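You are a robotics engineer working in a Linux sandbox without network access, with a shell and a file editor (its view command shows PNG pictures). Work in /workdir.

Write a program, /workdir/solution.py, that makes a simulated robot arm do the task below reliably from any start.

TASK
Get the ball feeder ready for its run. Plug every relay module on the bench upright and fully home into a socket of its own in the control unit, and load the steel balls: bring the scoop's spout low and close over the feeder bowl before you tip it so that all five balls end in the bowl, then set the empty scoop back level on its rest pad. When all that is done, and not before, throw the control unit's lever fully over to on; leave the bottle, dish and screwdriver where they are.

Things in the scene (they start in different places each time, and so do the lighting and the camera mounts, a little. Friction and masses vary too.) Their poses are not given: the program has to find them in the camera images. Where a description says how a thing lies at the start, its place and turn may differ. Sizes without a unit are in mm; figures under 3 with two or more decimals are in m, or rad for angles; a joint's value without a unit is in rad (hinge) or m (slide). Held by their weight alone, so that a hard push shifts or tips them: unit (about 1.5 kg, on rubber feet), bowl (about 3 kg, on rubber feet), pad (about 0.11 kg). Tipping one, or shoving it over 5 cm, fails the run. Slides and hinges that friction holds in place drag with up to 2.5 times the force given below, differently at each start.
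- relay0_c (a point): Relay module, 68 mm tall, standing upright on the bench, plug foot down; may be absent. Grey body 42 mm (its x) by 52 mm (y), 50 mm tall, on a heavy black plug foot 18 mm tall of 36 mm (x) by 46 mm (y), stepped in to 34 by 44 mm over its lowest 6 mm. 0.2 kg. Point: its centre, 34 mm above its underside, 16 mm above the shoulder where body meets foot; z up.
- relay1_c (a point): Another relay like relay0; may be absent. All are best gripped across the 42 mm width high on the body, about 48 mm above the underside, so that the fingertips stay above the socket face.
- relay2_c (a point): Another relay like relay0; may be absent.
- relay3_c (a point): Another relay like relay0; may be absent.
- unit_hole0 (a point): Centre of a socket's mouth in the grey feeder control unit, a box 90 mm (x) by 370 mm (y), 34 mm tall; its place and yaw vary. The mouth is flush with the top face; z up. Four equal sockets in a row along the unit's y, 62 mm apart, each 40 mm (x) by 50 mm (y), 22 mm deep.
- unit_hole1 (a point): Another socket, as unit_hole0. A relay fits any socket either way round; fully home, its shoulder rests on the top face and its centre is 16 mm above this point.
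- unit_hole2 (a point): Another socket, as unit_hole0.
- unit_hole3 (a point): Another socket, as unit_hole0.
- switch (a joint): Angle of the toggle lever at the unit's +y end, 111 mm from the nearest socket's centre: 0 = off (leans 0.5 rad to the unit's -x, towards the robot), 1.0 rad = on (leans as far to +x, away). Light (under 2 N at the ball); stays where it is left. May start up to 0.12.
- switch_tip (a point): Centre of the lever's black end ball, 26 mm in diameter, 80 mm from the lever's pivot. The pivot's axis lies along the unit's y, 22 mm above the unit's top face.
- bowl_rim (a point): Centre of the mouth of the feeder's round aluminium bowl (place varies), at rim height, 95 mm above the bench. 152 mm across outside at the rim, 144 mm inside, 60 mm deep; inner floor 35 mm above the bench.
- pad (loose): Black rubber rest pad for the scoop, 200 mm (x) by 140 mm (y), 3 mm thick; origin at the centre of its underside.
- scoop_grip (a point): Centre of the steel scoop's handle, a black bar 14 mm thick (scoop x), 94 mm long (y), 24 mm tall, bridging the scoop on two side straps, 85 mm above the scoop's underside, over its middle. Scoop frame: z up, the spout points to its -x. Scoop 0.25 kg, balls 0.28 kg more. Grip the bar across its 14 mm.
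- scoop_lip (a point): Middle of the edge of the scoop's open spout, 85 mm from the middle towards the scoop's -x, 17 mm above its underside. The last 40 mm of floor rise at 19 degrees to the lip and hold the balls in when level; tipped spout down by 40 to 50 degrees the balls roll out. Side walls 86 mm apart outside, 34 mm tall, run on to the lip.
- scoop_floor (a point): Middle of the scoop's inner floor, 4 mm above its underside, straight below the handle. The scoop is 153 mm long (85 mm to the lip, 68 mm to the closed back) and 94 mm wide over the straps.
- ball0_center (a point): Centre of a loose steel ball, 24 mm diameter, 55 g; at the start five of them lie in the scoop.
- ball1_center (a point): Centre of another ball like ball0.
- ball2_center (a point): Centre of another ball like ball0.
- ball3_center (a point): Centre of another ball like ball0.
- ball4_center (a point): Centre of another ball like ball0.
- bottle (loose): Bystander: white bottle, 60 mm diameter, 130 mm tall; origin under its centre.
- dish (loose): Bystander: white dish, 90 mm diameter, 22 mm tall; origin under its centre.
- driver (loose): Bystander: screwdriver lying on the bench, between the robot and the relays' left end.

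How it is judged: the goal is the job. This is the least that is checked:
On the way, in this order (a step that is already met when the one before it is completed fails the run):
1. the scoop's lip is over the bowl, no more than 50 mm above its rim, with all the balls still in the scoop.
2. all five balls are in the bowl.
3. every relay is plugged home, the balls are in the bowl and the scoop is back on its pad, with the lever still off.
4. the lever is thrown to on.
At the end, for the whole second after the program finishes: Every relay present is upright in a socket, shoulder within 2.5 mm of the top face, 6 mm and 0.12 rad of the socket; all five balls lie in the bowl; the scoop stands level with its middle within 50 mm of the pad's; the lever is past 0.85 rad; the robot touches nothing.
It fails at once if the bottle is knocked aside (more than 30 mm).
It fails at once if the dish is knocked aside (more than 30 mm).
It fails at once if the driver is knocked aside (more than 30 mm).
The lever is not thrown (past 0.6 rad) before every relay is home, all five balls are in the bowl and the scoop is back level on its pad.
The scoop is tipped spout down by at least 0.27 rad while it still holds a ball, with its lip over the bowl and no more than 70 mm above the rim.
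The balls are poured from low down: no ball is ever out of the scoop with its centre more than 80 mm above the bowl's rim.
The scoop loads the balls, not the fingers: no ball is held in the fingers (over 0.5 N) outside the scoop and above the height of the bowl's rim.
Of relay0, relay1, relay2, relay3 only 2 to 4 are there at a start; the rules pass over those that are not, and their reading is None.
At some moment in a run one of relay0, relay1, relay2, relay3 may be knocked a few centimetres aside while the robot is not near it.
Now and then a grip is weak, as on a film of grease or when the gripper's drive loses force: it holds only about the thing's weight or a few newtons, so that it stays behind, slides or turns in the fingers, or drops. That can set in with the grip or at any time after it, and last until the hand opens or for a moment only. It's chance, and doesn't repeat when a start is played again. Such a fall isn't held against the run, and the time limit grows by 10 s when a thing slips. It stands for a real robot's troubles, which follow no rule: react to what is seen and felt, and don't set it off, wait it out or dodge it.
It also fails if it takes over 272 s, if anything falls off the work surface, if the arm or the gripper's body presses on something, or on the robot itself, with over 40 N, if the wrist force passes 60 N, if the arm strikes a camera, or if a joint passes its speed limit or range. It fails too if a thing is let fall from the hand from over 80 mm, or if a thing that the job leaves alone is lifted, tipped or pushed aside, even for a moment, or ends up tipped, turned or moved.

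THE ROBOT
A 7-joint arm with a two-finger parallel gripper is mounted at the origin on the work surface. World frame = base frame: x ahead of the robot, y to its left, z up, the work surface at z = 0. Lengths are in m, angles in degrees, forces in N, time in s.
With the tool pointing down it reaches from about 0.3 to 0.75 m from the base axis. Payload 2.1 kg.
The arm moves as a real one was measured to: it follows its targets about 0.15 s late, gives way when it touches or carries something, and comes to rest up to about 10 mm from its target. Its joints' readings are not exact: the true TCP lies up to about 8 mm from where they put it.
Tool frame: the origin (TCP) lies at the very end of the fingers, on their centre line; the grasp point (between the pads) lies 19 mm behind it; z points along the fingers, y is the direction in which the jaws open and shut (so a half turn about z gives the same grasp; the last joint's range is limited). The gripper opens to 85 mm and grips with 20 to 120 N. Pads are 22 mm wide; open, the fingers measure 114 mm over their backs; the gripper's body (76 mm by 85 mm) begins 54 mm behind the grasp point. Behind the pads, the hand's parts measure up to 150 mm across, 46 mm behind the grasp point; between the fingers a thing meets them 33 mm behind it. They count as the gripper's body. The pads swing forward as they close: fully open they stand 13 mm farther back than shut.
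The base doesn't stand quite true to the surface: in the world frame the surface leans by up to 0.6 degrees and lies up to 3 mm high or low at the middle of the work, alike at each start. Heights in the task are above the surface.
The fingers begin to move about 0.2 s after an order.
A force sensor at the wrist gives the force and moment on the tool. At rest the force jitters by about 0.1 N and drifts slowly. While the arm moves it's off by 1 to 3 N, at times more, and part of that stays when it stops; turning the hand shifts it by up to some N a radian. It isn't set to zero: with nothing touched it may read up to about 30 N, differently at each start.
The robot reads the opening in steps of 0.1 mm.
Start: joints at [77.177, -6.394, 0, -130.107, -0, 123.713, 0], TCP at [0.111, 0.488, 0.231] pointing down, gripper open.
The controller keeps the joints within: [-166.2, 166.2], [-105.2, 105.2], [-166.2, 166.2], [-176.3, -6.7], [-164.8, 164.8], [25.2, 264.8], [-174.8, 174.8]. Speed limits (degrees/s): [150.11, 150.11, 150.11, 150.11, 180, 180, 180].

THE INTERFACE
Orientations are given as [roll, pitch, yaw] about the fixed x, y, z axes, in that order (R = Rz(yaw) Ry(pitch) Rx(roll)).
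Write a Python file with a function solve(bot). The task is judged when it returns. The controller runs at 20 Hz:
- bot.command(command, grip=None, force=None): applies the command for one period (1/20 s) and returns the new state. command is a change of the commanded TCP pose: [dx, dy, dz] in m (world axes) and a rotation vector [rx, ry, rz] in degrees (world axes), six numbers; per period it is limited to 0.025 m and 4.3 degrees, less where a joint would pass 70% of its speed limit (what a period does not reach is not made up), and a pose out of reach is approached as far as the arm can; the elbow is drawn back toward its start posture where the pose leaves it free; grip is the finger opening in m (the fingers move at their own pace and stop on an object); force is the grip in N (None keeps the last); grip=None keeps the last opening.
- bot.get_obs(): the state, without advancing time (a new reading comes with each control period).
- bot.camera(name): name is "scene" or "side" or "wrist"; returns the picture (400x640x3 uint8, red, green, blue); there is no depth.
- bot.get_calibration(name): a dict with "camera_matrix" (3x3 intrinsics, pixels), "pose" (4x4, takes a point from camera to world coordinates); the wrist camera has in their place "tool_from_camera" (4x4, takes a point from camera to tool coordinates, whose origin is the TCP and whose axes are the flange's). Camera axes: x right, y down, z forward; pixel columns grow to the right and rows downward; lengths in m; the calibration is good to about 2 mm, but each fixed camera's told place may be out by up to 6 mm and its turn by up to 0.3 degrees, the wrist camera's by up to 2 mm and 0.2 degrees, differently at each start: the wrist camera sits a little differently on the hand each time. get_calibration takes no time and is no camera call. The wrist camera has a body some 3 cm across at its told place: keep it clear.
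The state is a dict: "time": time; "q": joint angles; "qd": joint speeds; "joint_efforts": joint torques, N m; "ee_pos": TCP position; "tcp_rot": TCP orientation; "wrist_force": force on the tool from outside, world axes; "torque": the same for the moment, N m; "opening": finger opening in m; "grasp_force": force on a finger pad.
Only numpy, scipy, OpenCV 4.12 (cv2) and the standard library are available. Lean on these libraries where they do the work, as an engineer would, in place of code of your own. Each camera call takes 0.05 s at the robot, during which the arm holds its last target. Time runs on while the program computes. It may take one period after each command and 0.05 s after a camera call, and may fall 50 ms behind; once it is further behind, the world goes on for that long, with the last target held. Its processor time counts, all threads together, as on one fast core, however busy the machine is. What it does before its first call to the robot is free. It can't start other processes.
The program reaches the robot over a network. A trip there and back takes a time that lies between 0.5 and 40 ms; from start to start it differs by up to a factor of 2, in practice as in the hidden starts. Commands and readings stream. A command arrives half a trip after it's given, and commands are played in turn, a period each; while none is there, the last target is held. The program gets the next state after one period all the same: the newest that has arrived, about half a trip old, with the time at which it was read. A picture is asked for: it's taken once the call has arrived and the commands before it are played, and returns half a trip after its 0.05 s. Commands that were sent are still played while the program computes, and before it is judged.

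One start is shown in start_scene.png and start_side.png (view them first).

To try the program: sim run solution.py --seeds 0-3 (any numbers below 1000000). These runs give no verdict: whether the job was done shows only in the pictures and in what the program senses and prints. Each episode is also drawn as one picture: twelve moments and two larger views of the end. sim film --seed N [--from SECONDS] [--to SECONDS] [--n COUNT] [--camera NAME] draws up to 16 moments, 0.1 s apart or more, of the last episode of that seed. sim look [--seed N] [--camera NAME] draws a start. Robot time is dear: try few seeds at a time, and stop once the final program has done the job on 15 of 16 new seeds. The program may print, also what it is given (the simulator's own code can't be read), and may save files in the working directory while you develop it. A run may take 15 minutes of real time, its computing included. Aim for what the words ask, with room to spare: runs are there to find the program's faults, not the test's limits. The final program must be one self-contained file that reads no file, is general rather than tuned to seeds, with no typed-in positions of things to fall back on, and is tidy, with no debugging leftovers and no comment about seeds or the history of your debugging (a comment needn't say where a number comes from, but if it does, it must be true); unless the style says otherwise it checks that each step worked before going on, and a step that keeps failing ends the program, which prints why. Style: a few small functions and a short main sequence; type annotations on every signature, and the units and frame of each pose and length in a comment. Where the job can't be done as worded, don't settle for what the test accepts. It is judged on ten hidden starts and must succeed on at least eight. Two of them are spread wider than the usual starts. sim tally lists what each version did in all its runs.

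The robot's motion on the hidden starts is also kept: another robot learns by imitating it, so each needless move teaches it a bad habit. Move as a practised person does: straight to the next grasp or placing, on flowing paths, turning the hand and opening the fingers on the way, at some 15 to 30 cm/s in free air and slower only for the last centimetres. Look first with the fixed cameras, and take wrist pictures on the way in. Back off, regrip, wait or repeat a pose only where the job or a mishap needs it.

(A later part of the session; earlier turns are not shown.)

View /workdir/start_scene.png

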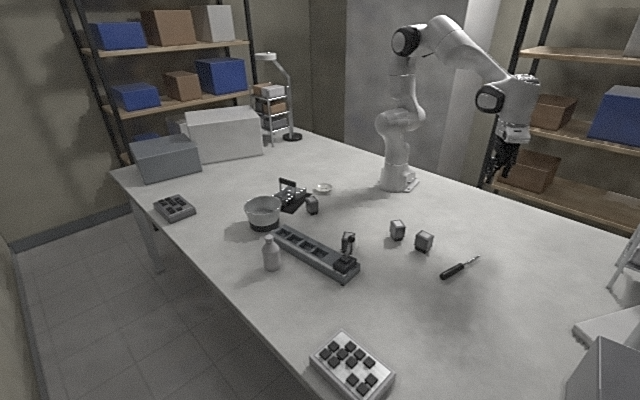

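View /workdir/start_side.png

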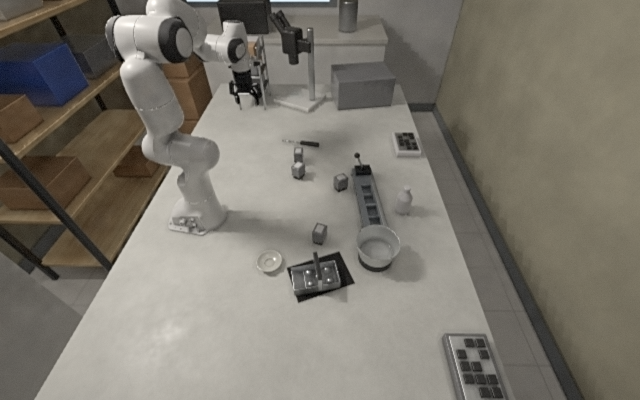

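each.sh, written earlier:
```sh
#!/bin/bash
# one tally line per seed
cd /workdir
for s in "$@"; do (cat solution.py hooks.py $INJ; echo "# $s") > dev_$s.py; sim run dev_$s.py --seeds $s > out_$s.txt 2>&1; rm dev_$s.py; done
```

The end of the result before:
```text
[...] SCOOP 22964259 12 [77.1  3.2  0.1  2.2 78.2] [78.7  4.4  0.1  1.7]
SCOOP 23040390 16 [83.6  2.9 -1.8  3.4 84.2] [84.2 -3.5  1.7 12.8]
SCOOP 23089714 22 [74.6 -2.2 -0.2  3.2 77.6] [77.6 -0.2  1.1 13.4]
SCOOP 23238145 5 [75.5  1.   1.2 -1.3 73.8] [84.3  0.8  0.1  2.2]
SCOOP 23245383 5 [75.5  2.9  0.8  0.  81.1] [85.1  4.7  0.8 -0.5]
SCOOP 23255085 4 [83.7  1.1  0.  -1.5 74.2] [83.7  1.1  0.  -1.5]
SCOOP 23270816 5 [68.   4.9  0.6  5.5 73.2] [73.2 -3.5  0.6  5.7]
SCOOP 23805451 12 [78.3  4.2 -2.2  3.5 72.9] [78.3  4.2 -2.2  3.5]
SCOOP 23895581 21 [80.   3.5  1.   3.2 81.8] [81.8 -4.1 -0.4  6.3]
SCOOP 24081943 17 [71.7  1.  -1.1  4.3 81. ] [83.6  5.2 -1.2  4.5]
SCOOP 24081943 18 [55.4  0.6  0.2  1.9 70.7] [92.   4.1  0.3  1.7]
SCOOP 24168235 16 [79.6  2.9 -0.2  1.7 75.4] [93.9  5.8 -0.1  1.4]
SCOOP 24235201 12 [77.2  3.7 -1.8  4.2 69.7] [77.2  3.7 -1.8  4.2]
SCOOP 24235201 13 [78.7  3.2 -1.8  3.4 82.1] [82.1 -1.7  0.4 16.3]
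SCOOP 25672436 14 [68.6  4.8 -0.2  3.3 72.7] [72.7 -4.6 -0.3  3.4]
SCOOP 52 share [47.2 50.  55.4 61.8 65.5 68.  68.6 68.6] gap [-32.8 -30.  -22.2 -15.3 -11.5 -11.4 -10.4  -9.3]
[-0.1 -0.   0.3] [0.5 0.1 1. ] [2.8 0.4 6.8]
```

```bash
cd /workdir && cat > t15.py <<'E'
from show import *
import glob
from dataclasses import replace
np.set_printoptions(precision=2,suppress=True,linewidth=200)
from solution import *
def patch(view,front,half,z):
    local=replace(view,camera=np.linalg.inv(view.tool)@view.camera)
    p=local.plan(np.array([-front-.006,-half]),(50,4000*half),z,.0005)
    return cv2.GaussianBlur(p,(0,0),1)-cv2.GaussianBlur(p,(0,0),5)
sl=np.arange(-.01,.032,.001)
def slide(a,b,front,half,z):
    A=patch(a,front,half,z); m=np.array([cv2.matchTemplate(patch(b,front,half,z+s),A,cv2.TM_CCOEFF_NORMED).item() for s in sl])
    k=m.argmax(); return sl[k]*1e3,m[k],m[abs(sl-sl[k])>.006].max(),A,patch(b,front,half,z+sl[k])
T=[]
for nm,N,front,half,top in (('relay',len(LABEL),.026,.018,.068),('scoop',len(SCOOP),.047,.008,.097)):
  R=[]
  for f in sorted(glob.glob('data/r_2[2-9]*.pkl')):
    if f[-12:-4]<'22600000': continue
    L=load(f); D={}
    for n,m,g,X,s in L['fits']:
        v=L['views'][n]
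        if n not in D and v['b']['grasp_force']>1 and len(m)==N: D[n]=np.linalg.inv(v['tool'])@g
    for n in D:
        if n+1 in D:
            r=slide(view(L['views'][n]),view(L['views'][n+1]),front,half,D[n][2,3]-top); R.append(r[:3])
            if abs(r[0])>1.5 or r[1]-r[2]<.2: print(nm,f,n,np.array(r[:3]))
            if nm=='scoop': T.append(np.hstack(r[3:]))
  R=np.array(R); print(nm,len(R),np.sort(R[:,1])[:6],np.sort(R[:,1]-R[:,2])[:6])
sheet([cv2.resize(np.clip(128+t*400,0,255).astype('u1'),None,fx=3,fy=3)[...,None].repeat(3,2) for t in T],8)
E
python t15.py
```

View /workdir/v.png

```text
relay data/r_22859925.pkl 3 [1.   0.7  0.51]
relay data/r_23089714.pkl 11 [1.   0.46 0.39]
relay data/r_23805451.pkl 3 [1.   0.66 0.49]
relay data/r_23805451.pkl 7 [-0.    0.54  0.43]
relay data/r_23895581.pkl 3 [3.   0.85 0.32]
relay data/r_24946142.pkl 6 [14.    0.5   0.49]
relay data/r_25672436.pkl 3 [2.   0.5  0.42]
relay 52 [0.46 0.5  0.5  0.51 0.54 0.56] [0.01 0.07 0.08 0.11 0.17 0.19]
scoop data/r_22603725.pkl 4 [-2.    0.78  0.74]
scoop data/r_22612402.pkl 4 [-5.    0.7   0.63]
scoop data/r_22691508.pkl 6 [-2.    0.79  0.52]
scoop data/r_22691508.pkl 12 [-0.    0.64  0.47]
scoop data/r_22844707.pkl 12 [1.   0.71 0.53]
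scoop data/r_22908290.pkl 20 [-10.     0.56   0.48]
scoop data/r_22961838.pkl 12 [-0.    0.62  0.55]
scoop data/r_23040390.pkl 16 [1.   0.66 0.54]
scoop data/r_23089714.pkl 21 [-0.    0.86  0.69]
scoop data/r_23238145.pkl 4 [3.   0.48 0.34]
scoop data/r_23245383.pkl 4 [1.   0.67 0.57]
scoop data/r_23255085.pkl 4 [1.   0.63 0.47]
scoop data/r_23270816.pkl 5 [4.   0.6  0.44]
scoop data/r_23805451.pkl 12 [12.    0.61  0.61]
scoop data/r_23895581.pkl 20 [2.   0.68 0.54]
scoop data/r_24081943.pkl 17 [-0.    0.78  0.64]
scoop data/r_24235201.pkl 12 [1.   0.66 0.6 ]
scoop data/r_25672436.pkl 13 [-1.    0.57  0.48]
scoop data/r_25826391.pkl 16 [-0.    0.68  0.59]
scoop 25 [0.33 0.48 0.56 0.57 0.6  0.61] [0.   0.03 0.06 0.07 0.07 0.08]
```

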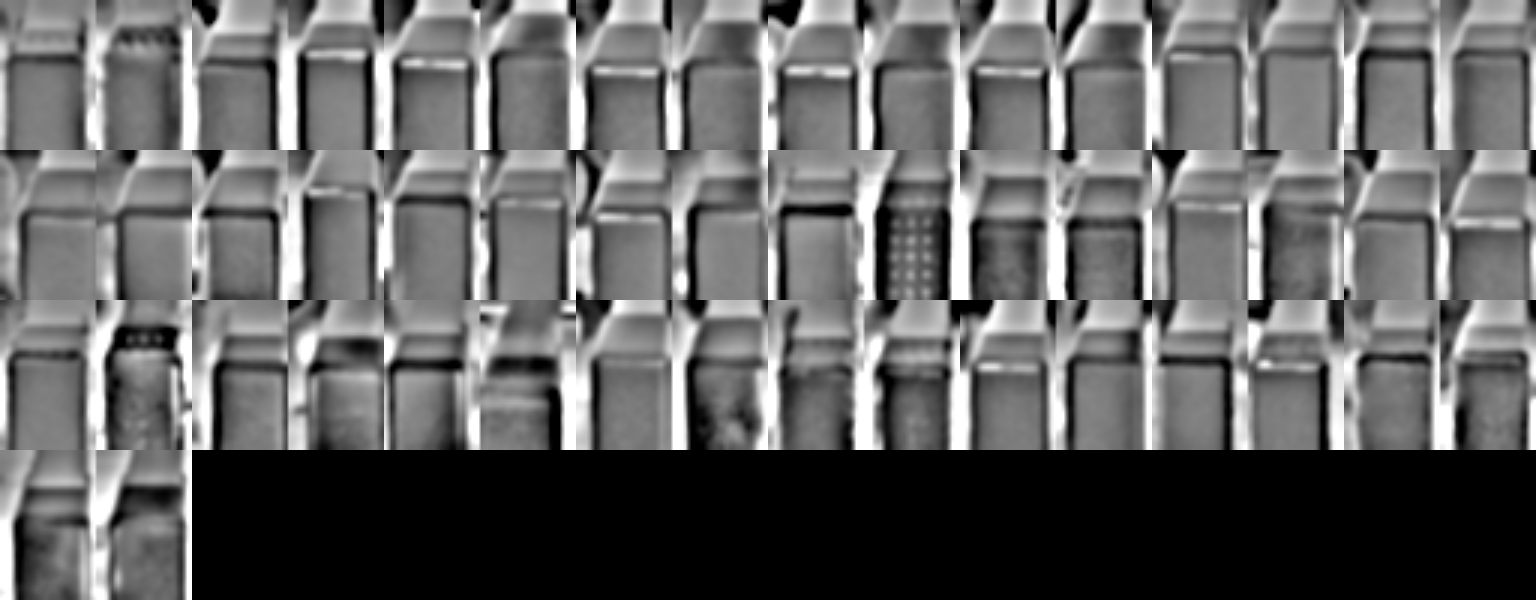

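```bash
cd /workdir && cat > t16.py <<'E'
from show import *
import glob
np.set_printoptions(precision=2,suppress=True,linewidth=200)
from solution import *
def fresh(v):
    V=view(v); V.clear[:]=0; V.clear[4:-4,4:-4]=1; inner=v['b']['opening']/2
    finger = ((inner, 0.0), (inner + 0.016, 0.0), (inner, -0.07), (0.08, -0.07))
    for side in (-1, 1): V.hide(apply(V.tool, [(x, side * y, z) for x in (-0.013, 0.03) for y, z in finger]))
    V.clear[-25:]=0; return V
D={len(LABEL):[],len(SCOOP):[]}
for f in sorted(glob.glob('data/r_2[2-9]*.pkl')):
    if f[-12:-4]<'22600000' or f[-12:-4]=='22691508': continue
    L=load(f); done=set()
    for n,m,g,X,s in L['fits']:
        v=L['views'][n]
        if n not in done and v['b']['grasp_force']>1 and len(m) in D: done.add(n); D[len(m)].append((fresh(v),np.linalg.inv(v['tool'])@g))
H=np.vstack([SCOOP,line((7,47),(-7,47),97,-1,1.2),line((-7,-47),(7,-47),97,-1,1.2)])
def fits(V,M,h,sl):
    o=[]
    for s in sl:
        X,sh=refine(V,M,V.tool@h@pose((0,0,-s))); o.append((sh,np.linalg.norm(((np.linalg.inv(V.tool)@X)-h)[:3,3])))
    return np.array(o)
for nm,M,DD in (('LABEL',LABEL,D[len(LABEL)]),('SCOOP',SCOOP,D[len(SCOOP)])):
  for sl in ((0,.005,.01,.015,.02,.025),(0,.003,.006,.01,.014,.018,.022,.026)):
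    F=[[fits(V,M,h@pose((0,0,d)),sl) for V,h in DD] for d in (0,.016,.022)]
    for k in (4,8,12,16):
        out=[]
        for ff in F:
            b=np.array([o[(o[:,0]-k*o[:,1]).argmax()] for o in ff]); out.append(np.mean((b[:,1]>.011)|(b[:,0]<.5)))
        print(nm,len(DD),len(sl),k,'alarm rate at slide 0/16/22 mm',np.array(out))
    print(np.sort([o[(o[:,0]-12*o[:,1]).argmax(),0] for o in F[0]])[:8])
E
python t16.py
```

```text
LABEL 108 6 4 alarm rate at slide 0/16/22 mm [0.   0.99 1.  ]
LABEL 108 6 8 alarm rate at slide 0/16/22 mm [0.   0.96 1.  ]
LABEL 108 6 12 alarm rate at slide 0/16/22 mm [0.   0.94 0.98]
LABEL 108 6 16 alarm rate at slide 0/16/22 mm [0.   0.92 0.94]
[0.82 1.   1.   1.   1.   1.   1.   1.  ]
LABEL 108 8 4 alarm rate at slide 0/16/22 mm [0.   0.99 0.99]
LABEL 108 8 8 alarm rate at slide 0/16/22 mm [0.   0.96 0.98]
LABEL 108 8 12 alarm rate at slide 0/16/22 mm [0.   0.94 0.98]
LABEL 108 8 16 alarm rate at slide 0/16/22 mm [0.   0.91 0.94]
[0.82 1.   1.   1.   1.   1.   1.   1.  ]
SCOOP 43 6 4 alarm rate at slide 0/16/22 mm [0.05 1.   1.  ]
SCOOP 43 6 8 alarm rate at slide 0/16/22 mm [0.   1.   0.95]
SCOOP 43 6 12 alarm rate at slide 0/16/22 mm [0.   0.95 0.86]
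SCOOP 43 6 16 alarm rate at slide 0/16/22 mm [0.   0.86 0.65]
[0.69 0.73 0.73 0.74 0.75 0.75 0.77 0.77]
SCOOP 43 8 4 alarm rate at slide 0/16/22 mm [0.05 1.   1.  ]
SCOOP 43 8 8 alarm rate at slide 0/16/22 mm [0.02 1.   1.  ]
SCOOP 43 8 12 alarm rate at slide 0/16/22 mm [0.   1.   0.84]
SCOOP 43 8 16 alarm rate at slide 0/16/22 mm [0.   0.93 0.65]
[0.69 0.75 0.77 0.78 0.79 0.79 0.79 0.8 ]
```

```bash
cd /workdir && python - <<'E'
exec(open('ed.py').read())
between("    for slide in (0.0, 0.005, -0.005","def count_balls",'''    for slide in np.linspace(0, 0.025, 6):
        thing, share = refine(view, model, view.tool @ held @ pose((0, 0, -slide)))
        fits.append((np.linalg.inv(view.tool) @ thing, share))
        if share > 0.95:
            break
    # Parallel edges allow wrong fits, so one that has moved must be clearly better.
    found, share = max(fits, key=lambda fit: fit[1] - 10 * np.linalg.norm((fit[0] - held)[:3, 3]))
    if share < 0.5:
        raise Mishap("the thing in the fingers has slipped out of place")
    return found


''')
between("def sight_relay(","def search_relay(",'''def sight_relay(robot: Robot, scene: Scene, guess: Array) -> tuple[Array, float]:
    """Pose of a relay standing near the guess, and the share of it seen, from a wrist picture on the way down."""
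    above = grip_hand(pose(guess[:3, 3], yaw_of(guess)), 0.135, np.pi / 2)
    above[2] = max(above[2], clear_height(scene, [above], max(robot.opening, 0.062), 0.01) + 0.025)
    travel(robot, scene, above)
    robot.opening = 0.062
    robot.move(at_height(above, above[2] - 0.015), CAREFUL)
    robot.wait(0.2)
    return locate(without_relays(robot.look(), scene.relays()), RELAY, guess, 0.06, np.pi / 2)


''')
rep("        if share > 0.85:\n            return relay","        if share > 0.8:\n            return relay")
rep('''def standing_grasp(''','''def find_relay(robot: Robot, scene: Scene, guess: Array, again: bool) -> Array:
    """Pose of the relay last seen at the guess; after a mishap it takes more to believe that it still stands."""
    relay, share = sight_relay(robot, scene, guess)
    if share > (0.8 if again else 0.6):
        return relay
    relay = search_relay(robot, scene, guess)
    if relay[2, 2] < 0.99 or socket_holding(scene, relay) is not None:
        return relay
    closer, share = sight_relay(robot, scene, relay)
    return closer if share > 0.6 else relay


def standing_grasp(''')
between("    guess = scene.loose.pop(0)\n","    if socket_holding(scene, relay) is None:\n        standing","    relay = find_relay(robot, scene, scene.loose.pop(0), again)\n")
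rep('''        try:
            held = np.linalg.inv(hand_pose(robot.hand)) @ relay
''','''        held = np.linalg.inv(hand_pose(robot.hand)) @ relay
        try:
''')
rep("share < 0.7 or socket_holding","share < 0.6 or socket_holding")
rep("scene.loose.insert(0, pose(robot.hand[:3]))","scene.loose.insert(0, pose((*robot.hand[:2], scene.unit[2, 3]), yaw_of(hand_pose(robot.hand) @ held)))")
save()
from show import *
import glob,re
sh=[]
for f in glob.glob('data/r_2[2-9]*.pkl'):
    N=load(f).get('notes',[])
    sh+=[(re.search(r's(\d\.\d\d)',a).group(1),f[-12:-4]) for a,b in zip(N,N[1:]) if 'locate RELAY' in a and 'standing_grasp' in b]
print(len(sh),sorted(sh)[:8])
E
awk 'length>120' solution.py
cat > inj_stay.py <<'E'
_I=dict(n=0,t=None)
_grip=Robot.grip
def _g(s,w):
    _grip(s,w); _I['t']={0:2,2:19}.get(_I['n']); _I['n']+=1
Robot.grip=_g
def _cmd(s,c,g,f):
    if _I['t'] is not None and _R[0].width:
        _I['t']-=1
        if _I['t']==0: note('INJECT',_R[0].hand[:3].round(3))
        if -4<_I['t']<=0: g=_R[0].width+.004
    return s.b.command(c,g,f)
_Bot.command=_cmd
def load_balls(*a): raise Failure('test end')
E
INJ=inj_stay.py ./each.sh 45; cat out_45.txt
```

```text
90 [('0.76', '22908148'), ('0.81', '22908148'), ('0.83', '22964259'), ('0.84', '22908148'), ('0.86', '25826391'), ('0.88', '22354868'), ('0.88', '22964259'), ('0.88', '23895581')]
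seed 45: stopped at 20.35 s: the arm or the gripper's body pressed on something with over 40 N (20.35 s, 0.68 s of it while the program computed)
  peaks (forces smoothed over 0.04 s; joint_speed as a share of its limit): {'wrist_N': 8.65, 'joint_speed': 0.69}
  printed:
    0.10 find_relays 2
    3.17 locate RELAY [446.   18.8   2.5] y59.7 t0.0 s0.98 d[10. -5.  2.]
    3.17 standing_grasp h34 w42 o62
    4.62 INJECT [0.446 0.018 0.036]
    4.87 SLACK 0
    plug_relay: the fingers lost their hold
    6.33 locate RELAY [443.5  17.9   2.5] y59.5 t0.0 s0.95 d[-13. -25.   3.]
    6.33 standing_grasp h34 w42 o62
    8.32 locate_held LABEL d[0.9 0.2 1. ] s0.40
    9.38 locate_held LABEL d[-0.7  0.2 -0.9] s1.00
    9.38 locate UNIT [567.4 189.3   2.4] y4.7 t0.1 s0.92 d[12. -1.  2.]
    10.88 press True [-0.2 -0.5  5.2]
    11.22 locate LABEL [563.4 230.1  18.2] y4.9 t0.1 s1.00 d[-1. -0.  0.]
    11.22 seated [-0.6 -0.1 -0.1]
    13.22 locate RELAY [ 466.  -117.2    3.2] y127.2 t0.1 s0.98 d[11. -3.  3.]
    13.22 standing_grasp h34 w42 o62
    15.28 locate_held LABEL d[ 1.1  0.1 -1.2] s1.00
    15.62 INJECT [ 0.484 -0.062  0.137]
    15.88 SLACK 0
    plug_relay: the fingers lost their hold
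    17.38 locate RELAY [572.6 129.1   1.5] y-174.4 t0.0 s0.72 d[38. 55. -1.]
    18.07 locate RELAY [568.5 141.7  18.1] y95.3 t6.9 s0.55 d[35. 70.  2.]
    18.07 locate_lying [464.   25.8  17.9] y168.9 t77.4 s0.95
    saved data/r_26108926.pkl
seed 45 drawn, picture: /workdir/pics/film_69_45.png
1 run
```

```bash
cd /workdir && sim film --seed 45 --from 18.3 --to 20.35 --n 8 --camera side; cp pics/$(ls -t pics | head -1) v.png; python - <<'E'
from show import *
np.set_printoptions(precision=2,suppress=True,linewidth=200)
L=load('26108926')
for s in L['steps'][-45::3]+L['steps'][-1:]: print(round(s['time'],2),s['hand'],np.round(s['q'],0))
import glob
for f in ('24946142','25061031','24462250','24547442','25826391','23895581'):
    q=np.array([s['q'] for s in load(f)['steps']]); print(f,q.min(0).round(),q.max(0).round())
E
```

View /workdir/v.png

```text
picture: /workdir/pics/part_7_45.png
18.02 [0.53 0.11 0.18 3.14 0.   1.56] [   8.    5.    4. -125.   -1.  130.  -77.]
18.34 [0.53 0.11 0.18 3.14 0.   1.57] [   8.    5.    4. -125.   -1.  130.  -78.]
18.49 [0.53 0.11 0.18 3.14 0.02 1.62] [   8.    4.    4. -125.   -2.  130.  -80.]
18.64 [0.52 0.1  0.18 3.15 0.07 1.77] [   9.    3.    4. -128.   -6.  130.  -85.]
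18.79 [0.51 0.09 0.17 3.14 0.14 1.95] [  10.    0.    4. -132.  -11.  133.  -91.]
18.94 [0.49 0.08 0.17 3.14 0.2  2.13] [  10.   -4.    4. -138.  -16.  137.  -97.]
19.09 [0.48 0.07 0.17 3.14 0.27 2.31] [  10.   -8.    3. -144.  -22.  142. -103.]
19.24 [0.47 0.06 0.17 3.14 0.33 2.49] [   9.  -12.    2. -151.  -28.  149. -109.]
19.39 [0.45 0.05 0.16 3.14 0.4  2.67] [   7.  -17.    1. -158.  -34.  157. -115.]
19.54 [0.44 0.04 0.16 3.14 0.46 2.84] [   4.  -20.   -1. -165.  -42.  166. -121.]
19.69 [0.42 0.03 0.15 3.14 0.51 2.94] [  -3.  -21.    1. -169.  -51.  174. -120.]
19.84 [0.42 0.03 0.14 3.16 0.52 2.97] [ -15.  -20.   12. -169.  -60.  179. -112.]
19.99 [0.41 0.04 0.13 3.16 0.52 2.97] [ -30.  -18.   26. -168.  -68.  184. -103.]
20.14 [0.42 0.04 0.12 3.13 0.52 2.96] [ -45.  -18.   42. -167.  -71.  189.  -99.]
20.29 [0.42 0.05 0.11 3.11 0.53 2.95] [ -58.  -21.   56. -168.  -65.  195. -101.]
20.34 [0.42 0.05 0.11 3.11 0.53 2.95] [ -63.  -23.   61. -168.  -62.  197. -102.]
24946142 [ -56.  -31.  -39. -171.  -54.  108. -151.] [  77.   21.   22. -124.   79.  157.    2.]
25061031 [  16.  -22.  -31. -148.  -52.  102. -114.] [ 84.  41.  14. -89.  49. 154. 113.]
24462250 [   7.  -10.  -22. -145.   -7.   63. -151.] [ 77.  84.  16.  -6.  48. 154.   2.]
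24547442 [  -5.  -21.  -24. -154.  -53.  102. -150.] [ 77.  43.  18. -83.  23. 156.   0.]
25826391 [ -40.   -9.  -24. -145.  -45.  109. -136.] [ 77.  45.  14. -65.   6. 155.  15.]
23895581 [ -34.  -17.  -18. -153.  -57.  117. -160.] [ 77.  37.  29. -86.   6. 157.  32.]
```

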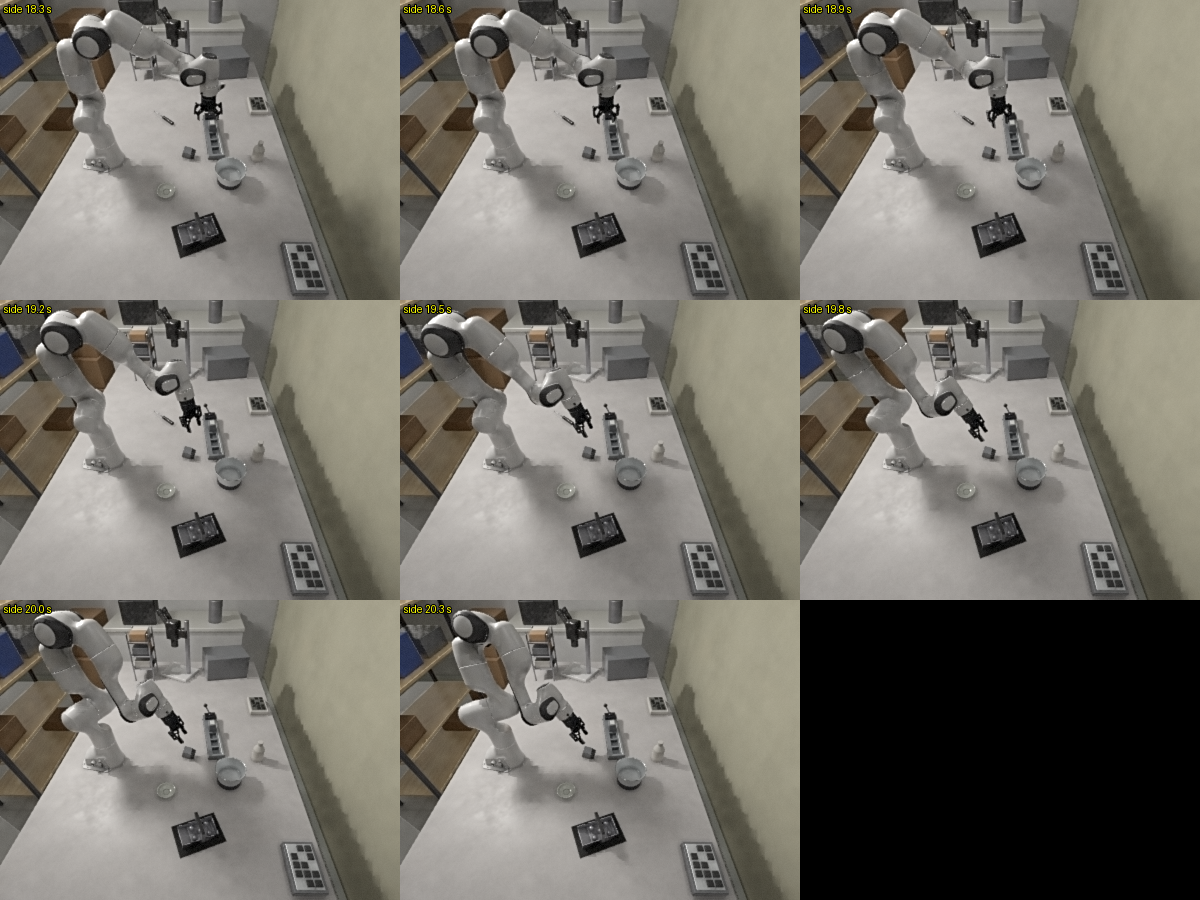

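```bash
cd /workdir && cat ik.py | head -50; python - <<'E'
from show import *
import glob,re
np.set_printoptions(precision=3,suppress=True,linewidth=200)
from solution import *
for f in sorted(glob.glob('data/r_2[3-9]*.pkl')):
    st=load(f)['steps']; q=np.array([s['q'] for s in st]); k=q[:,3].argmin(); j=q[:,3].argmax()
    w=lambda s:apply(hand_pose(s['hand']),(0,0,-.281))
    print(f[-12:-4],q[k,3].round(),np.hypot(*w(st[k])[:2]).round(3),w(st[k])[2].round(2),'|',q[j,3].round(),np.hypot(*w(st[j])[:2]).round(3),w(st[j])[2].round(2))
E
```

```text
import numpy as np
from scipy.spatial.transform import Rotation as Rot
np.set_printoptions(precision=0,suppress=True,linewidth=200)
A=[0,0,0,.0825,-.0825,0,.088];D=[.333,0,.316,0,.384,0,0];AL=np.radians([0,-90,90,90,-90,90,90])
def fk(q,L=0):
    T=np.eye(4);Z=[];O=[]
    for a,d,al,t in zip(A,D,AL,q):
        c,s,ca,sa=np.cos(t),np.sin(t),np.cos(al),np.sin(al)
        T=T@np.array([[c,-s,0,a],[s*ca,c*ca,-sa,-d*sa],[s*sa,c*sa,ca,d*ca],[0,0,0,1]]);Z.append(T[:3,2]);O.append(T[:3,3])
    p=T[:3,3]+L*T[:3,2];Z=np.array(Z)
    return p,T[:3,:3],np.vstack([np.cross(Z,p-np.array(O)).T,Z.T])
q0=np.radians([77.177,-6.394,0,-130.107,0,123.713,0]); L=fk(q0)[0][2]-.231; print(L)
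def go(q,p,R):
    for i in range(150):
        a,B,J=fk(q,L); e=np.r_[p-a,Rot.from_matrix(R@B.T).as_rotvec()]; e*=min(1,.08/max(np.linalg.norm(e),1e-9))
        Ji=J.T@np.linalg.inv(J@J.T+1e-4*np.eye(6)); n=np.zeros(7); n[2]=-q[2]
        q=q+Ji@e+.1*(np.eye(7)-Ji@J)@n
    return q,np.linalg.norm(e)
for b in [(.38,-.12),(.43,-.21),(.54,-.14),(.65,-.26),(.69,-.28)]:
  for turn in (-45,-70):
   for side in (1,-1):
    be=np.degrees(np.arctan2(b[1],b[0])); sy=be+turn; out=[]
    q=q0.copy(); q[0]=np.radians(be); q[6]=np.radians(be-(sy+90*side))
    for tip in (0,25,48):
        S=Rot.from_euler('ZY',[sy,-tip],degrees=True); lip=np.r_[b,.125]+Rot.from_euler('z',sy,degrees=True).apply([.02,0,0])
        p=lip+S.apply([.085,0,.05]); R=(S*Rot.from_euler('xyz',[180,0,90*side],degrees=True)).as_matrix()
        q,e=go(q,p,R); out.append(str(np.degrees(q))+('!' if e>1e-3 else ''))
    print(b,turn,side,out[0],out[2])
23040390 -149.0 0.424 0.45 | -73.0 0.736 0.47
23089714 -147.0 0.441 0.41 | -90.0 0.687 0.47
23238145 -148.0 0.402 0.5 | -95.0 0.676 0.44
23245383 -144.0 0.428 0.5 | -70.0 0.734 0.51
23255085 -147.0 0.413 0.5 | -92.0 0.681 0.45
23270816 -141.0 0.443 0.5 | -109.0 0.619 0.46
23805451 -136.0 0.503 0.4 | -70.0 0.744 0.46
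23895581 -153.0 0.392 0.4 | -86.0 0.701 0.47
24081943 -156.0 0.401 0.32 | -70.0 0.743 0.47
24168235 -154.0 0.394 0.44 | -86.0 0.701 0.46
24235201 -148.0 0.416 0.38 | -82.0 0.713 0.47
24337298 -138.0 0.47 0.49 | -97.0 0.678 0.37
24462250 -145.0 0.456 0.4 | -6.0 0.778 0.49
24547442 -154.0 0.393 0.45 | -83.0 0.717 0.35
24653373 -166.0 0.318 0.36 | -101.0 0.662 0.36
24813809 -161.0 0.332 0.39 | -126.0 0.547 0.43
24868703 -150.0 0.393 0.49 | -92.0 0.696 0.34
24946142 -171.0 0.314 0.38 | -124.0 0.563 0.37
25061031 -148.0 0.408 0.49 | -89.0 0.692 0.39
25672436 -157.0 0.369 0.45 | -87.0 0.7 0.45
25826391 -145.0 0.454 0.41 | -65.0 0.759 0.45
26108926 -170.0 0.288 0.39 | -114.0 0.61 0.36
```

```bash
cd /workdir && sed -i 's/for b in .*/for b in [(.34,-.1),(.43,-.09),(.54,-.14),(.69,-.19),(.73,-.22)]:/; s/(-45,-70)/(-66,-84)/; s/side in (1,-1)/side in (1,)/' ik.py && python ik.py
```

```text
0.2807150379000518
(0.34, -0.1) -66 1 [ -30.  -17.   -0. -151.   -0.  133.  -38.] [   6.  -30.    0. -163.  -58.  118.   34.]
(0.34, -0.1) -84 1 [ -32.  -23.   -0. -156.   -0.  133.  -22.] [   7.  -20.    0. -154.  -48.  107.   43.]
(0.43, -0.09) -66 1 [ -23.   -3.   -0. -136.   -0.  132.  -35.] [   5.  -14.    0. -150.  -61.  123.   34.]
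(0.43, -0.09) -84 1 [ -25.   -8.   -0. -141.   -0.  133.  -19.] [   7.   -7.    0. -140.  -50.  110.   41.]
(0.54, -0.14) -66 1 [ -24.   15.   -0. -111.    0.  126.  -33.] [  -2.    4.    0. -129.  -62.  124.   30.]
(0.54, -0.14) -84 1 [ -25.   10.   -0. -118.    0.  128.  -16.] [   0.   11.    0. -119.  -51.  110.   36.]
(0.69, -0.19) -66 1 [-23.  46.  -0. -61.   0. 107. -31.] [ -5.  28.  -0. -95. -57. 121.  19.]
(0.69, -0.19) -84 1 [-24.  38.  -0. -75.   0. 113. -14.] [ -3.  37.  -0. -80. -49. 103.  24.]
(0.73, -0.22) -66 1 [-24.  80.  -0.  -0.   0.  81. -31.]! [ -4. 103.  -0.  32. -47.  85. -21.]
(0.73, -0.22) -84 1 [-24.  52.  -0. -51.   0. 103. -14.] [ -5.  48.  -0. -62. -48.  99.  19.]
```

```bash
cd /workdir && python - <<'E'
exec(open('ed.py').read())
rep("* 1.15\n","* 1.45\n")
rep('''    return min(hands, key=lambda hand: max(0.0, overlap(points, hand, robot.opening, 0.012))), width
''','''
    def trouble(hand: Array) -> float:
        wrist = np.linalg.norm(apply(hand_pose(hand), (0, 0, -TCP - 0.07))[:2])
        return max(0.0, overlap(points, hand, robot.opening, 0.012), WRIST_REACH[0] - wrist, wrist - WRIST_REACH[1])

    return min(hands, key=trouble), width
''')
rep('''SQUEEZE, FULL''','''WRIST_REACH = (0.35, 0.76)  # distances of the wrist from the base axis that neither fold nor stretch the arm
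SQUEEZE, FULL''')
rep("~grid.near((0, 0), 0.4)","~grid.near((0, 0), 0.47)")
rep('''        rest = robot.aim.copy()
''','''        # Laid square to the arm, it can be taken with a leaning hand next time.
        rest = np.r_[robot.aim[:5], bearing(spot) + np.copysign(np.pi / 2, robot.aim[5] - bearing(spot))]
''')
save()
E
awk 'length>120' solution.py; sed -i 's/{0:2,2:19}/{1:19}/' inj_stay.py
INJ=inj_stay.py ./each.sh 45;  INJ=inj_relay.py ./each.sh 33; grep -hv "locate_held\|seated\|locate UNIT" out_45.txt out_33.txt
```

```text
seed 45: ran (43.71 s, 1.04 s of it while the program computed)
  peaks (forces smoothed over 0.04 s; joint_speed as a share of its limit): {'wrist_N': 9.37, 'joint_speed': 0.7}
  printed:
    0.10 find_relays 2
    3.49 locate RELAY [446.   18.8   2.5] y59.7 t0.0 s0.97 d[10. -5.  3.]
    3.49 standing_grasp h34 w42 o62
    8.00 press True [-0.6  0.4  5.2]
    8.35 locate LABEL [562.3 231.2  17.9] y4.7 t0.1 s1.00 d[-1.  0. -0.]
    10.35 locate RELAY [ 466.  -117.1    3. ] y127.1 t0.0 s1.00 d[11. -3.  3.]
    10.35 standing_grasp h34 w42 o62
    12.70 INJECT [ 0.484 -0.062  0.137]
    12.95 SLACK 0
    plug_relay: the fingers lost their hold
    14.45 locate RELAY [569.6 125.8   4.1] y173.2 t0.0 s0.55 d[35. 51.  2.]
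    15.15 locate RELAY [564.9 142.9  20.5] y94.5 t9.7 s0.60 d[31. 71.  4.]
    15.15 locate_lying [464.6  25.6  16.5] y168.8 t77.4 s0.95
    18.93 SLACK 19
    22.83 press True [ 0.9 -0.2 14.8]
    25.33 locate RELAY [372.2 433.6  14.8] y139.2 t0.0 s0.33 d[-28.   5.  -1.]
    26.28 locate RELAY [386.  442.8  17.9] y-40.6 t1.5 s0.45 d[-14.  15.   2.]
    26.28 locate_lying [402.2 428.1  17.2] y139.6 t77.4 s0.95
    33.35 press True [-0.4  3.1  9.8]
    36.26 locate RELAY [378.1 456.5   2.8] y138.5 t0.1 s0.95 d[3. 6. 0.]
    36.26 standing_grasp h34 w42 o62
    42.06 press True [0.7 0.6 5.7]
    42.41 locate LABEL [570.4 169.6  18.7] y-175.0 t0.2 s1.00 d[ 0.  1. -0.]
    Stopped: test end.
    saved data/r_26285769.pkl
seed 45 drawn, picture: /workdir/pics/film_70_45.png
1 run
seed 33: ran (17.04 s, 0.38 s of it while the program computed)
  peaks (forces smoothed over 0.04 s; joint_speed as a share of its limit): {'wrist_N': 10.88, 'joint_speed': 0.43}
  printed:
    0.10 find_relays 4
    3.33 locate RELAY [484.   85.6   1.3] y27.1 t0.0 s0.95 d[8. 2. 1.]
    3.33 standing_grasp h34 w42 o62
    5.54 INJECT [0.532 0.117 0.09 ]
    5.79 SLACK 0
    7.04 press True [-0.2  0.7 21.4]
    8.79 press True [ 0.8  0.7 20.1]
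    10.39 press True [ 0.1  0.2 20.8]
    11.99 press True [ 0.5  0.2 20.5]
    13.59 press True [ 0.4  0.4 20.8]
    15.19 press True [ 0.6  0.2 21. ]
    Stopped: a relay will not go into its socket.
    saved data/r_26344979.pkl
seed 33 drawn, picture: /workdir/pics/film_71_33.png
1 run
```

```bash
cd /workdir && cat out_33.txt | sed -n 7,20p; python trace.py 26344979 5.5 7.2 2; python show.py 26344979 3 4 5
```

View /workdir/v.png

```text
    5.29 locate_held LABEL d[ 1.4 -0.2 -1.2] s1.00
    5.54 INJECT [0.532 0.117 0.09 ]
    5.79 SLACK 0
    5.99 locate_held LABEL d[ 0.3  0.2 19.7] s0.88
    5.99 locate UNIT [612.6 126.8   2.3] y-3.3 t0.2 s0.94 d[8. 2. 2.]
    7.04 press True [-0.2  0.7 21.4]
    7.64 locate_held LABEL d[-0.1 -0.1  0.9] s0.38
    7.64 locate UNIT [612.5 126.9   2.4] y-3.2 t0.1 s0.87 d[-0.  0.  0.]
    8.79 press True [ 0.8  0.7 20.1]
    9.39 locate_held LABEL d[-0.  -0.1  0.1] s0.35
    9.39 locate UNIT [612.5 126.6   2.8] y-3.2 t0.2 s0.85 d[ 0. -0.  0.]
    10.39 press True [ 0.1  0.2 20.8]
    10.99 locate_held LABEL d[-0.1 -0.1  0. ] s0.40
    10.99 locate UNIT [612.6 126.9   2.3] y-3.2 t0.1 s0.84 d[ 0.  0. -1.]
5.54 [532.4 116.8  90.0] err [-63.1 -41.6  -2.2] [ 0.0  0.0 14.8] trim [ 0.6 -0.4  1.3] F [-1.5 -0.2 -2.8] 41.2 62
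5.64 [553.9 129.0  88.9] err [-52.8 -36.7  -1.3] [-0.0  0.1 12.3] trim [ 0.7 -0.3  1.4] F [-1.1 -0.4 -3.0] 41.2 62
5.74 [577.0 143.7  90.2] err [-29.7 -22.0  -0.0] [-0.2  0.0  7.1] trim [ 0.7 -0.2  1.5] F [ 0.3  1.3 -1.1] 41.2 62
5.84 [595.7 156.2  90.5] err [-11.0  -9.5   0.3] [-0.3 -0.0  2.9] trim [ 0.8 -0.1  1.5] F [-0.9  1.0 -0.6] 46.0 0
5.94 [604.0 162.1  89.3] err [-2.7 -3.6 -0.9] [-0.1  0.1  0.7] trim [0.8 0.1 1.6] F [-7.5 -3.2 20.6] 40.8 63
6.09 [604.9 163.2  91.5] err [-7.1 -3.6 -4.6] [0.2 0.1 1.4] trim [0.9 0.3 1.5] F [-0.0 -0.2 -2.3] 39.0 120
6.19 [604.9 164.0  91.3] err [-9.7 -3.3 -7.7] [0.3 0.0 2.0] trim [1.1 0.5 1.4] F [-0.8 -0.5 -2.9] 39.0 120
6.29 [607.8 166.3  92.7] err [-6.8 -1.0 -6.3] [ 0.1 -0.0  1.5] trim [1.3 0.7 1.4] F [-0.9  0.5 -2.6] 39.0 120
6.39 [611.9 168.3  95.2] err [-2.7  0.9 -3.8] [-0.0 -0.1  0.7] trim [1.4 0.6 1.4] F [-0.8 -0.6 -1.8] 39.0 120
6.49 [613.9 168.6  96.7] err [-0.7  1.3 -2.3] [-0.0 -0.2  0.1] trim [1.4 0.5 1.6] F [-0.2 -0.0 -1.9] 39.0 120
6.59 [614.3 167.7  96.7] err [-0.3  0.4  1.7] [-0.0 -0.2  0.0] trim [1.4 0.3 1.8] F [-0.3 -0.2 -2.4] 39.0 120
6.69 [614.3 167.1  96.4] err [-0.3 -0.2  5.4] [-0.0 -0.2  0.1] trim [1.5 0.3 2.0] F [-0.2 -0.2 -2.6] 39.0 120
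6.79 [614.1 167.2  95.9] err [-0.5 -0.1  8.9] [ 0.1 -0.2  0.1] trim [1.5 0.3 2.2] F [-0.2 -0.4 -2.1] 39.0 120
6.89 [614.0 167.8  93.8] err [-0.7  0.5 10.8] [ 0.1 -0.2  0.1] trim [1.6 0.3 2.3] F [-0.3  0.2 -2.2] 39.0 120
6.99 [614.3 168.1  89.8] err [-0.4  0.8 10.8] [ 0.1 -0.2  0.1] trim [1.6 0.3 2.3] F [-0.7  0.1  1.1] 39.0 120
7.09 [614.5 167.7  88.3] err [ 0.1  0.0 -4.5] [ 0.1 -0.2  0.2] trim [1.6 0.2 2.3] F [-1.3 -0.7  4.9] 39.0 121
7.19 [614.7 168.1  88.6] err [  0.2   0.6 -12.8] [ 0.1 -0.3  0.2] trim [1.6 0.2 2.3] F [-1.5 -0.4  1.3] 39.0 121
```

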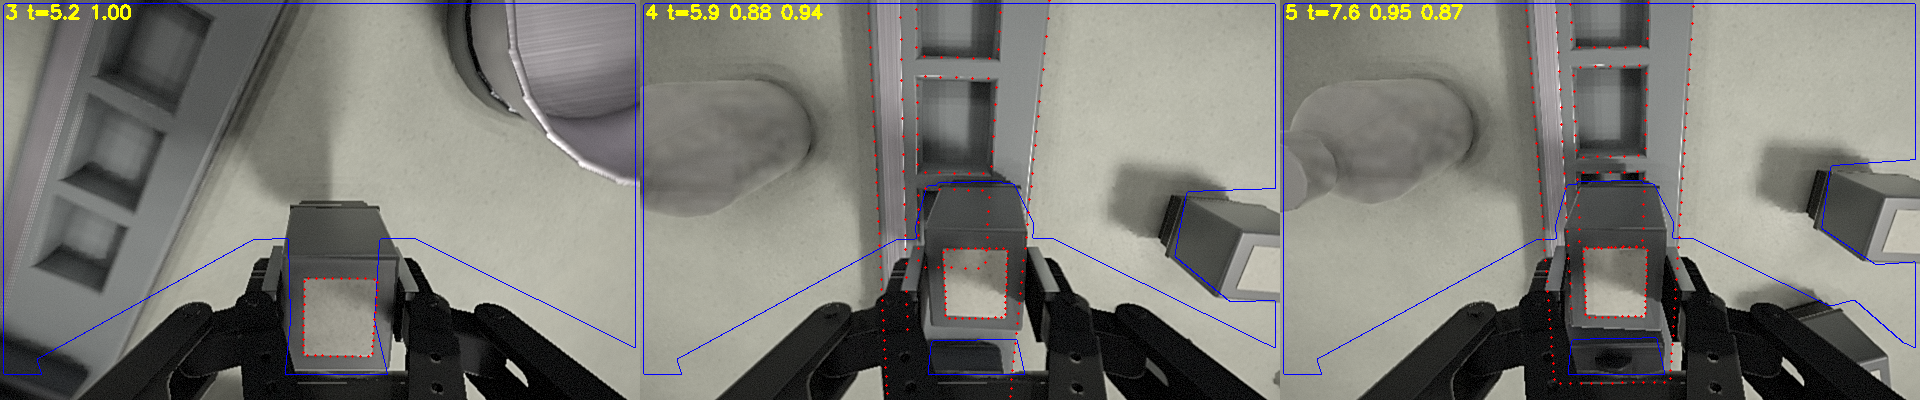

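```bash
cd /workdir && python - <<'E'
exec(open('ed.py').read())
rep('''held: Array) -> Array:
    """Pose in the tool frame of the thing in the fingers, which may have slid down from the pose given."""''','''held: Array) -> Array | None:
    """Pose in the tool frame of the thing in the fingers, or None if it has slipped far from the pose given."""''')
rep('''    if share < 0.5:
        raise Mishap("the thing in the fingers has slipped out of place")
    return found
''','''    return found if share > 0.5 and np.linalg.norm((found - held)[:3, 3]) < 0.011 else None
''')
rep('''    slide = np.linalg.norm(locate_held(robot.look(), model, held)[:3, 3] - held[:3, 3])
    if slide > 0.011 or robot''','''    if locate_held(robot.look(), model, held) is None or robot''')
rep('''held: Array) -> None:
    """Carry the relay in the fingers to the next free socket, press it home and let go."""''','''held: Array) -> bool:
    """Carry the relay to the next free socket, press it home and let go. False if it needs a new grip first."""''')
between("        try:\n            held = locate_held(view, LABEL","        view.hide(apply(view.tool @ held",'''        held = locate_held(view, LABEL, held)
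        if held is None:
            return False
''')
rep('''            robot.release(robot.width + 0.014)
            return
''','''            robot.release(robot.width + 0.014)
            return True
''')
rep('''    raise Failure("a relay will not go into its socket")
''','''    return False
''')
between("def plug_relay(","# ---------------------------------------------------------------- the balls",'''def plug_relay(robot: Robot, scene: Scene, again: bool) -> None:
    """Plug in the nearest loose relay, or set it aside if it cannot be plugged with the grip that it allows."""
    if not again:
        scene.loose.sort(key=lambda relay: distance(relay, hand_pose(robot.aim)))
    relay = find_relay(robot, scene, scene.loose.pop(0), again)
    if socket_holding(scene, relay) is None:
        standing = relay[2, 2] > 0.7
        grasp, width = (standing_grasp if standing else lying_grasp)(robot, scene, relay)
        scene.loose.insert(0, relay)
        if not standing:
            robot.move(at_height(grasp, 0.16))
        take(robot, grasp, 0.05 if standing else 0.07, width)
        scene.loose.pop(0)
        held = np.linalg.inv(hand_pose(robot.hand)) @ relay
        held[1, 3] = 0  # the jaws have centred it
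        try:
            if not (standing and width == RELAY_WIDTH and insert(robot, scene, held)):
                print("plug_relay: setting a relay aside for a better grip")
                scene.loose.append(set_aside(robot, scene, held))
                return
            relay, share = locate(robot.look(), LABEL, hand_pose(robot.hand) @ held, 0.012, 0.0)
            if share < 0.6 or socket_holding(scene, relay) is None:
                raise Mishap("the relay is not home")
        except Mishap:
            scene.loose.insert(0, pose((*robot.hand[:2], scene.unit[2, 3]), yaw_of(hand_pose(robot.hand) @ held)))
            raise
    scene.filled.append(socket_holding(scene, relay))


def plug_relays(robot: Robot, scene: Scene) -> None:
    """Plug in all the loose relays."""
    for _ in range(len(scene.loose) + TRIES):
        retry(robot, scene, plug_relay)
        if not scene.loose:
            return
    raise Failure("a relay will not go into its socket")


''')
save()
h=open('hooks.py').read()
h=h.replace("lambda r,v,m,h:'%s d%s","lambda r,v,m,h:'NONE' if r is None else '%s d%s"); open('hooks.py','w').write(h)
E
awk 'length>120' solution.py
cat > inj_slide.py <<'E'
_I=dict(n=0,t=None)
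_grip=Robot.grip
def _g(s,w):
    _grip(s,w); _I['t']={0:16}.get(_I['n']); _I['n']+=1
Robot.grip=_g
def _cmd(s,c,g,f):
    if _I['t'] is not None and _R[0].width:
        _I['t']-=1
        if _I['t']==0: note('INJECT',_R[0].hand[:3].round(3))
        if -3<_I['t']<=0: g=_R[0].width+.004
    return s.b.command(c,g,f)
_Bot.command=_cmd
_pr=plug_relay
def plug_relay(r,s,a):
    if _I['n']==0: s.loose[:]=sorted(s.loose,key=lambda T:T[1,3]); a0=s.loose[0]; r.move(down((*a0[:2,3],.2),1.57))
    _pr(r,s,a)
    if s.filled: raise Failure('test end OK')
E
INJ=inj_slide.py ./each.sh 33; cat out_33.txt
```

```text
seed 33: ran (18.76 s, 0.65 s of it while the program computed)
  peaks (forces smoothed over 0.04 s; joint_speed as a share of its limit): {'wrist_N': 11.02, 'joint_speed': 0.43}
  printed:
    0.10 find_relays 4
    3.60 locate RELAY [484.   85.7   1. ] y27.2 t0.0 s0.93 d[8. 2. 1.]
    3.60 standing_grasp h34 w42 o62
    5.56 locate_held LABEL d[ 1.6 -0.1 -1.4] s1.00
    5.81 INJECT [0.532 0.117 0.09 ]
    6.06 SLACK 0
    6.26 locate_held NONE
    plug_relay: setting a relay aside for a better grip
    9.91 press True [ 1.   0.3 35. ]
    11.01 locate RELAY [346.6 484.4  -0.4] y53.3 t0.0 s0.98 d[ 2. -6. -0.]
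    11.01 standing_grasp h34 w42 o62
    13.16 locate_held LABEL d[ 0.5 -0.1 -3. ] s1.00
    15.61 locate_held LABEL d[ 0.3 -0.2 -3.2] s1.00
    15.61 locate UNIT [612.6 127.2   1.8] y-3.1 t0.2 s0.92 d[8. 2. 2.]
    17.11 press True [0.8 0.9 6.2]
    17.46 locate LABEL [615.4 169.8  18.6] y-2.6 t0.2 s1.00 d[-0.  1.  3.]
    17.46 seated [0.5 1.6 0.9]
    Stopped: test end OK.
    saved data/r_26420281.pkl
seed 33 drawn, picture: /workdir/pics/film_72_33.png
1 run
```

```bash
cd /workdir && sim run solution.py --seeds 50-57 | grep -v drawn; sim tally | tail -1
```

```text
seed 50: ran (39.02 s, 1.14 s of it while the program computed)
  peaks (forces smoothed over 0.04 s; joint_speed as a share of its limit): {'wrist_N': 15.69, 'joint_speed': 0.52}
seed 51: ran (51.68 s, 0.61 s of it while the program computed)
  peaks (forces smoothed over 0.04 s; joint_speed as a share of its limit): {'wrist_N': 11.27, 'joint_speed': 0.52}
seed 52: ran (41.03 s, 0.56 s of it while the program computed)
  peaks (forces smoothed over 0.04 s; joint_speed as a share of its limit): {'wrist_N': 11.01, 'joint_speed': 0.49}
seed 53: ran (46.91 s, 1.08 s of it while the program computed)
  peaks (forces smoothed over 0.04 s; joint_speed as a share of its limit): {'wrist_N': 13.81, 'joint_speed': 0.49}
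  printed:
    load_balls: the fingers lost their hold
seed 54: ran (42.38 s, 0.65 s of it while the program computed)
  peaks (forces smoothed over 0.04 s; joint_speed as a share of its limit): {'wrist_N': 12.74, 'joint_speed': 0.47}
seed 55: ran (37.0 s, 0.73 s of it while the program computed)
  peaks (forces smoothed over 0.04 s; joint_speed as a share of its limit): {'wrist_N': 14.36, 'joint_speed': 0.52}
seed 56: ran (50.34 s, 0.41 s of it while the program computed)
  peaks (forces smoothed over 0.04 s; joint_speed as a share of its limit): {'wrist_N': 9.75, 'joint_speed': 0.55}
seed 57: ran (36.3 s, 0.68 s of it while the program computed)
  peaks (forces smoothed over 0.04 s; joint_speed as a share of its limit): {'wrist_N': 17.01, 'joint_speed': 0.55}
8 run
version 31, solution.py as it stands: 8 runs, on seeds 50-57; peak wrist force 17 N, highest fall 70 mm, largest shift of a thing to be left alone 0 mm
```

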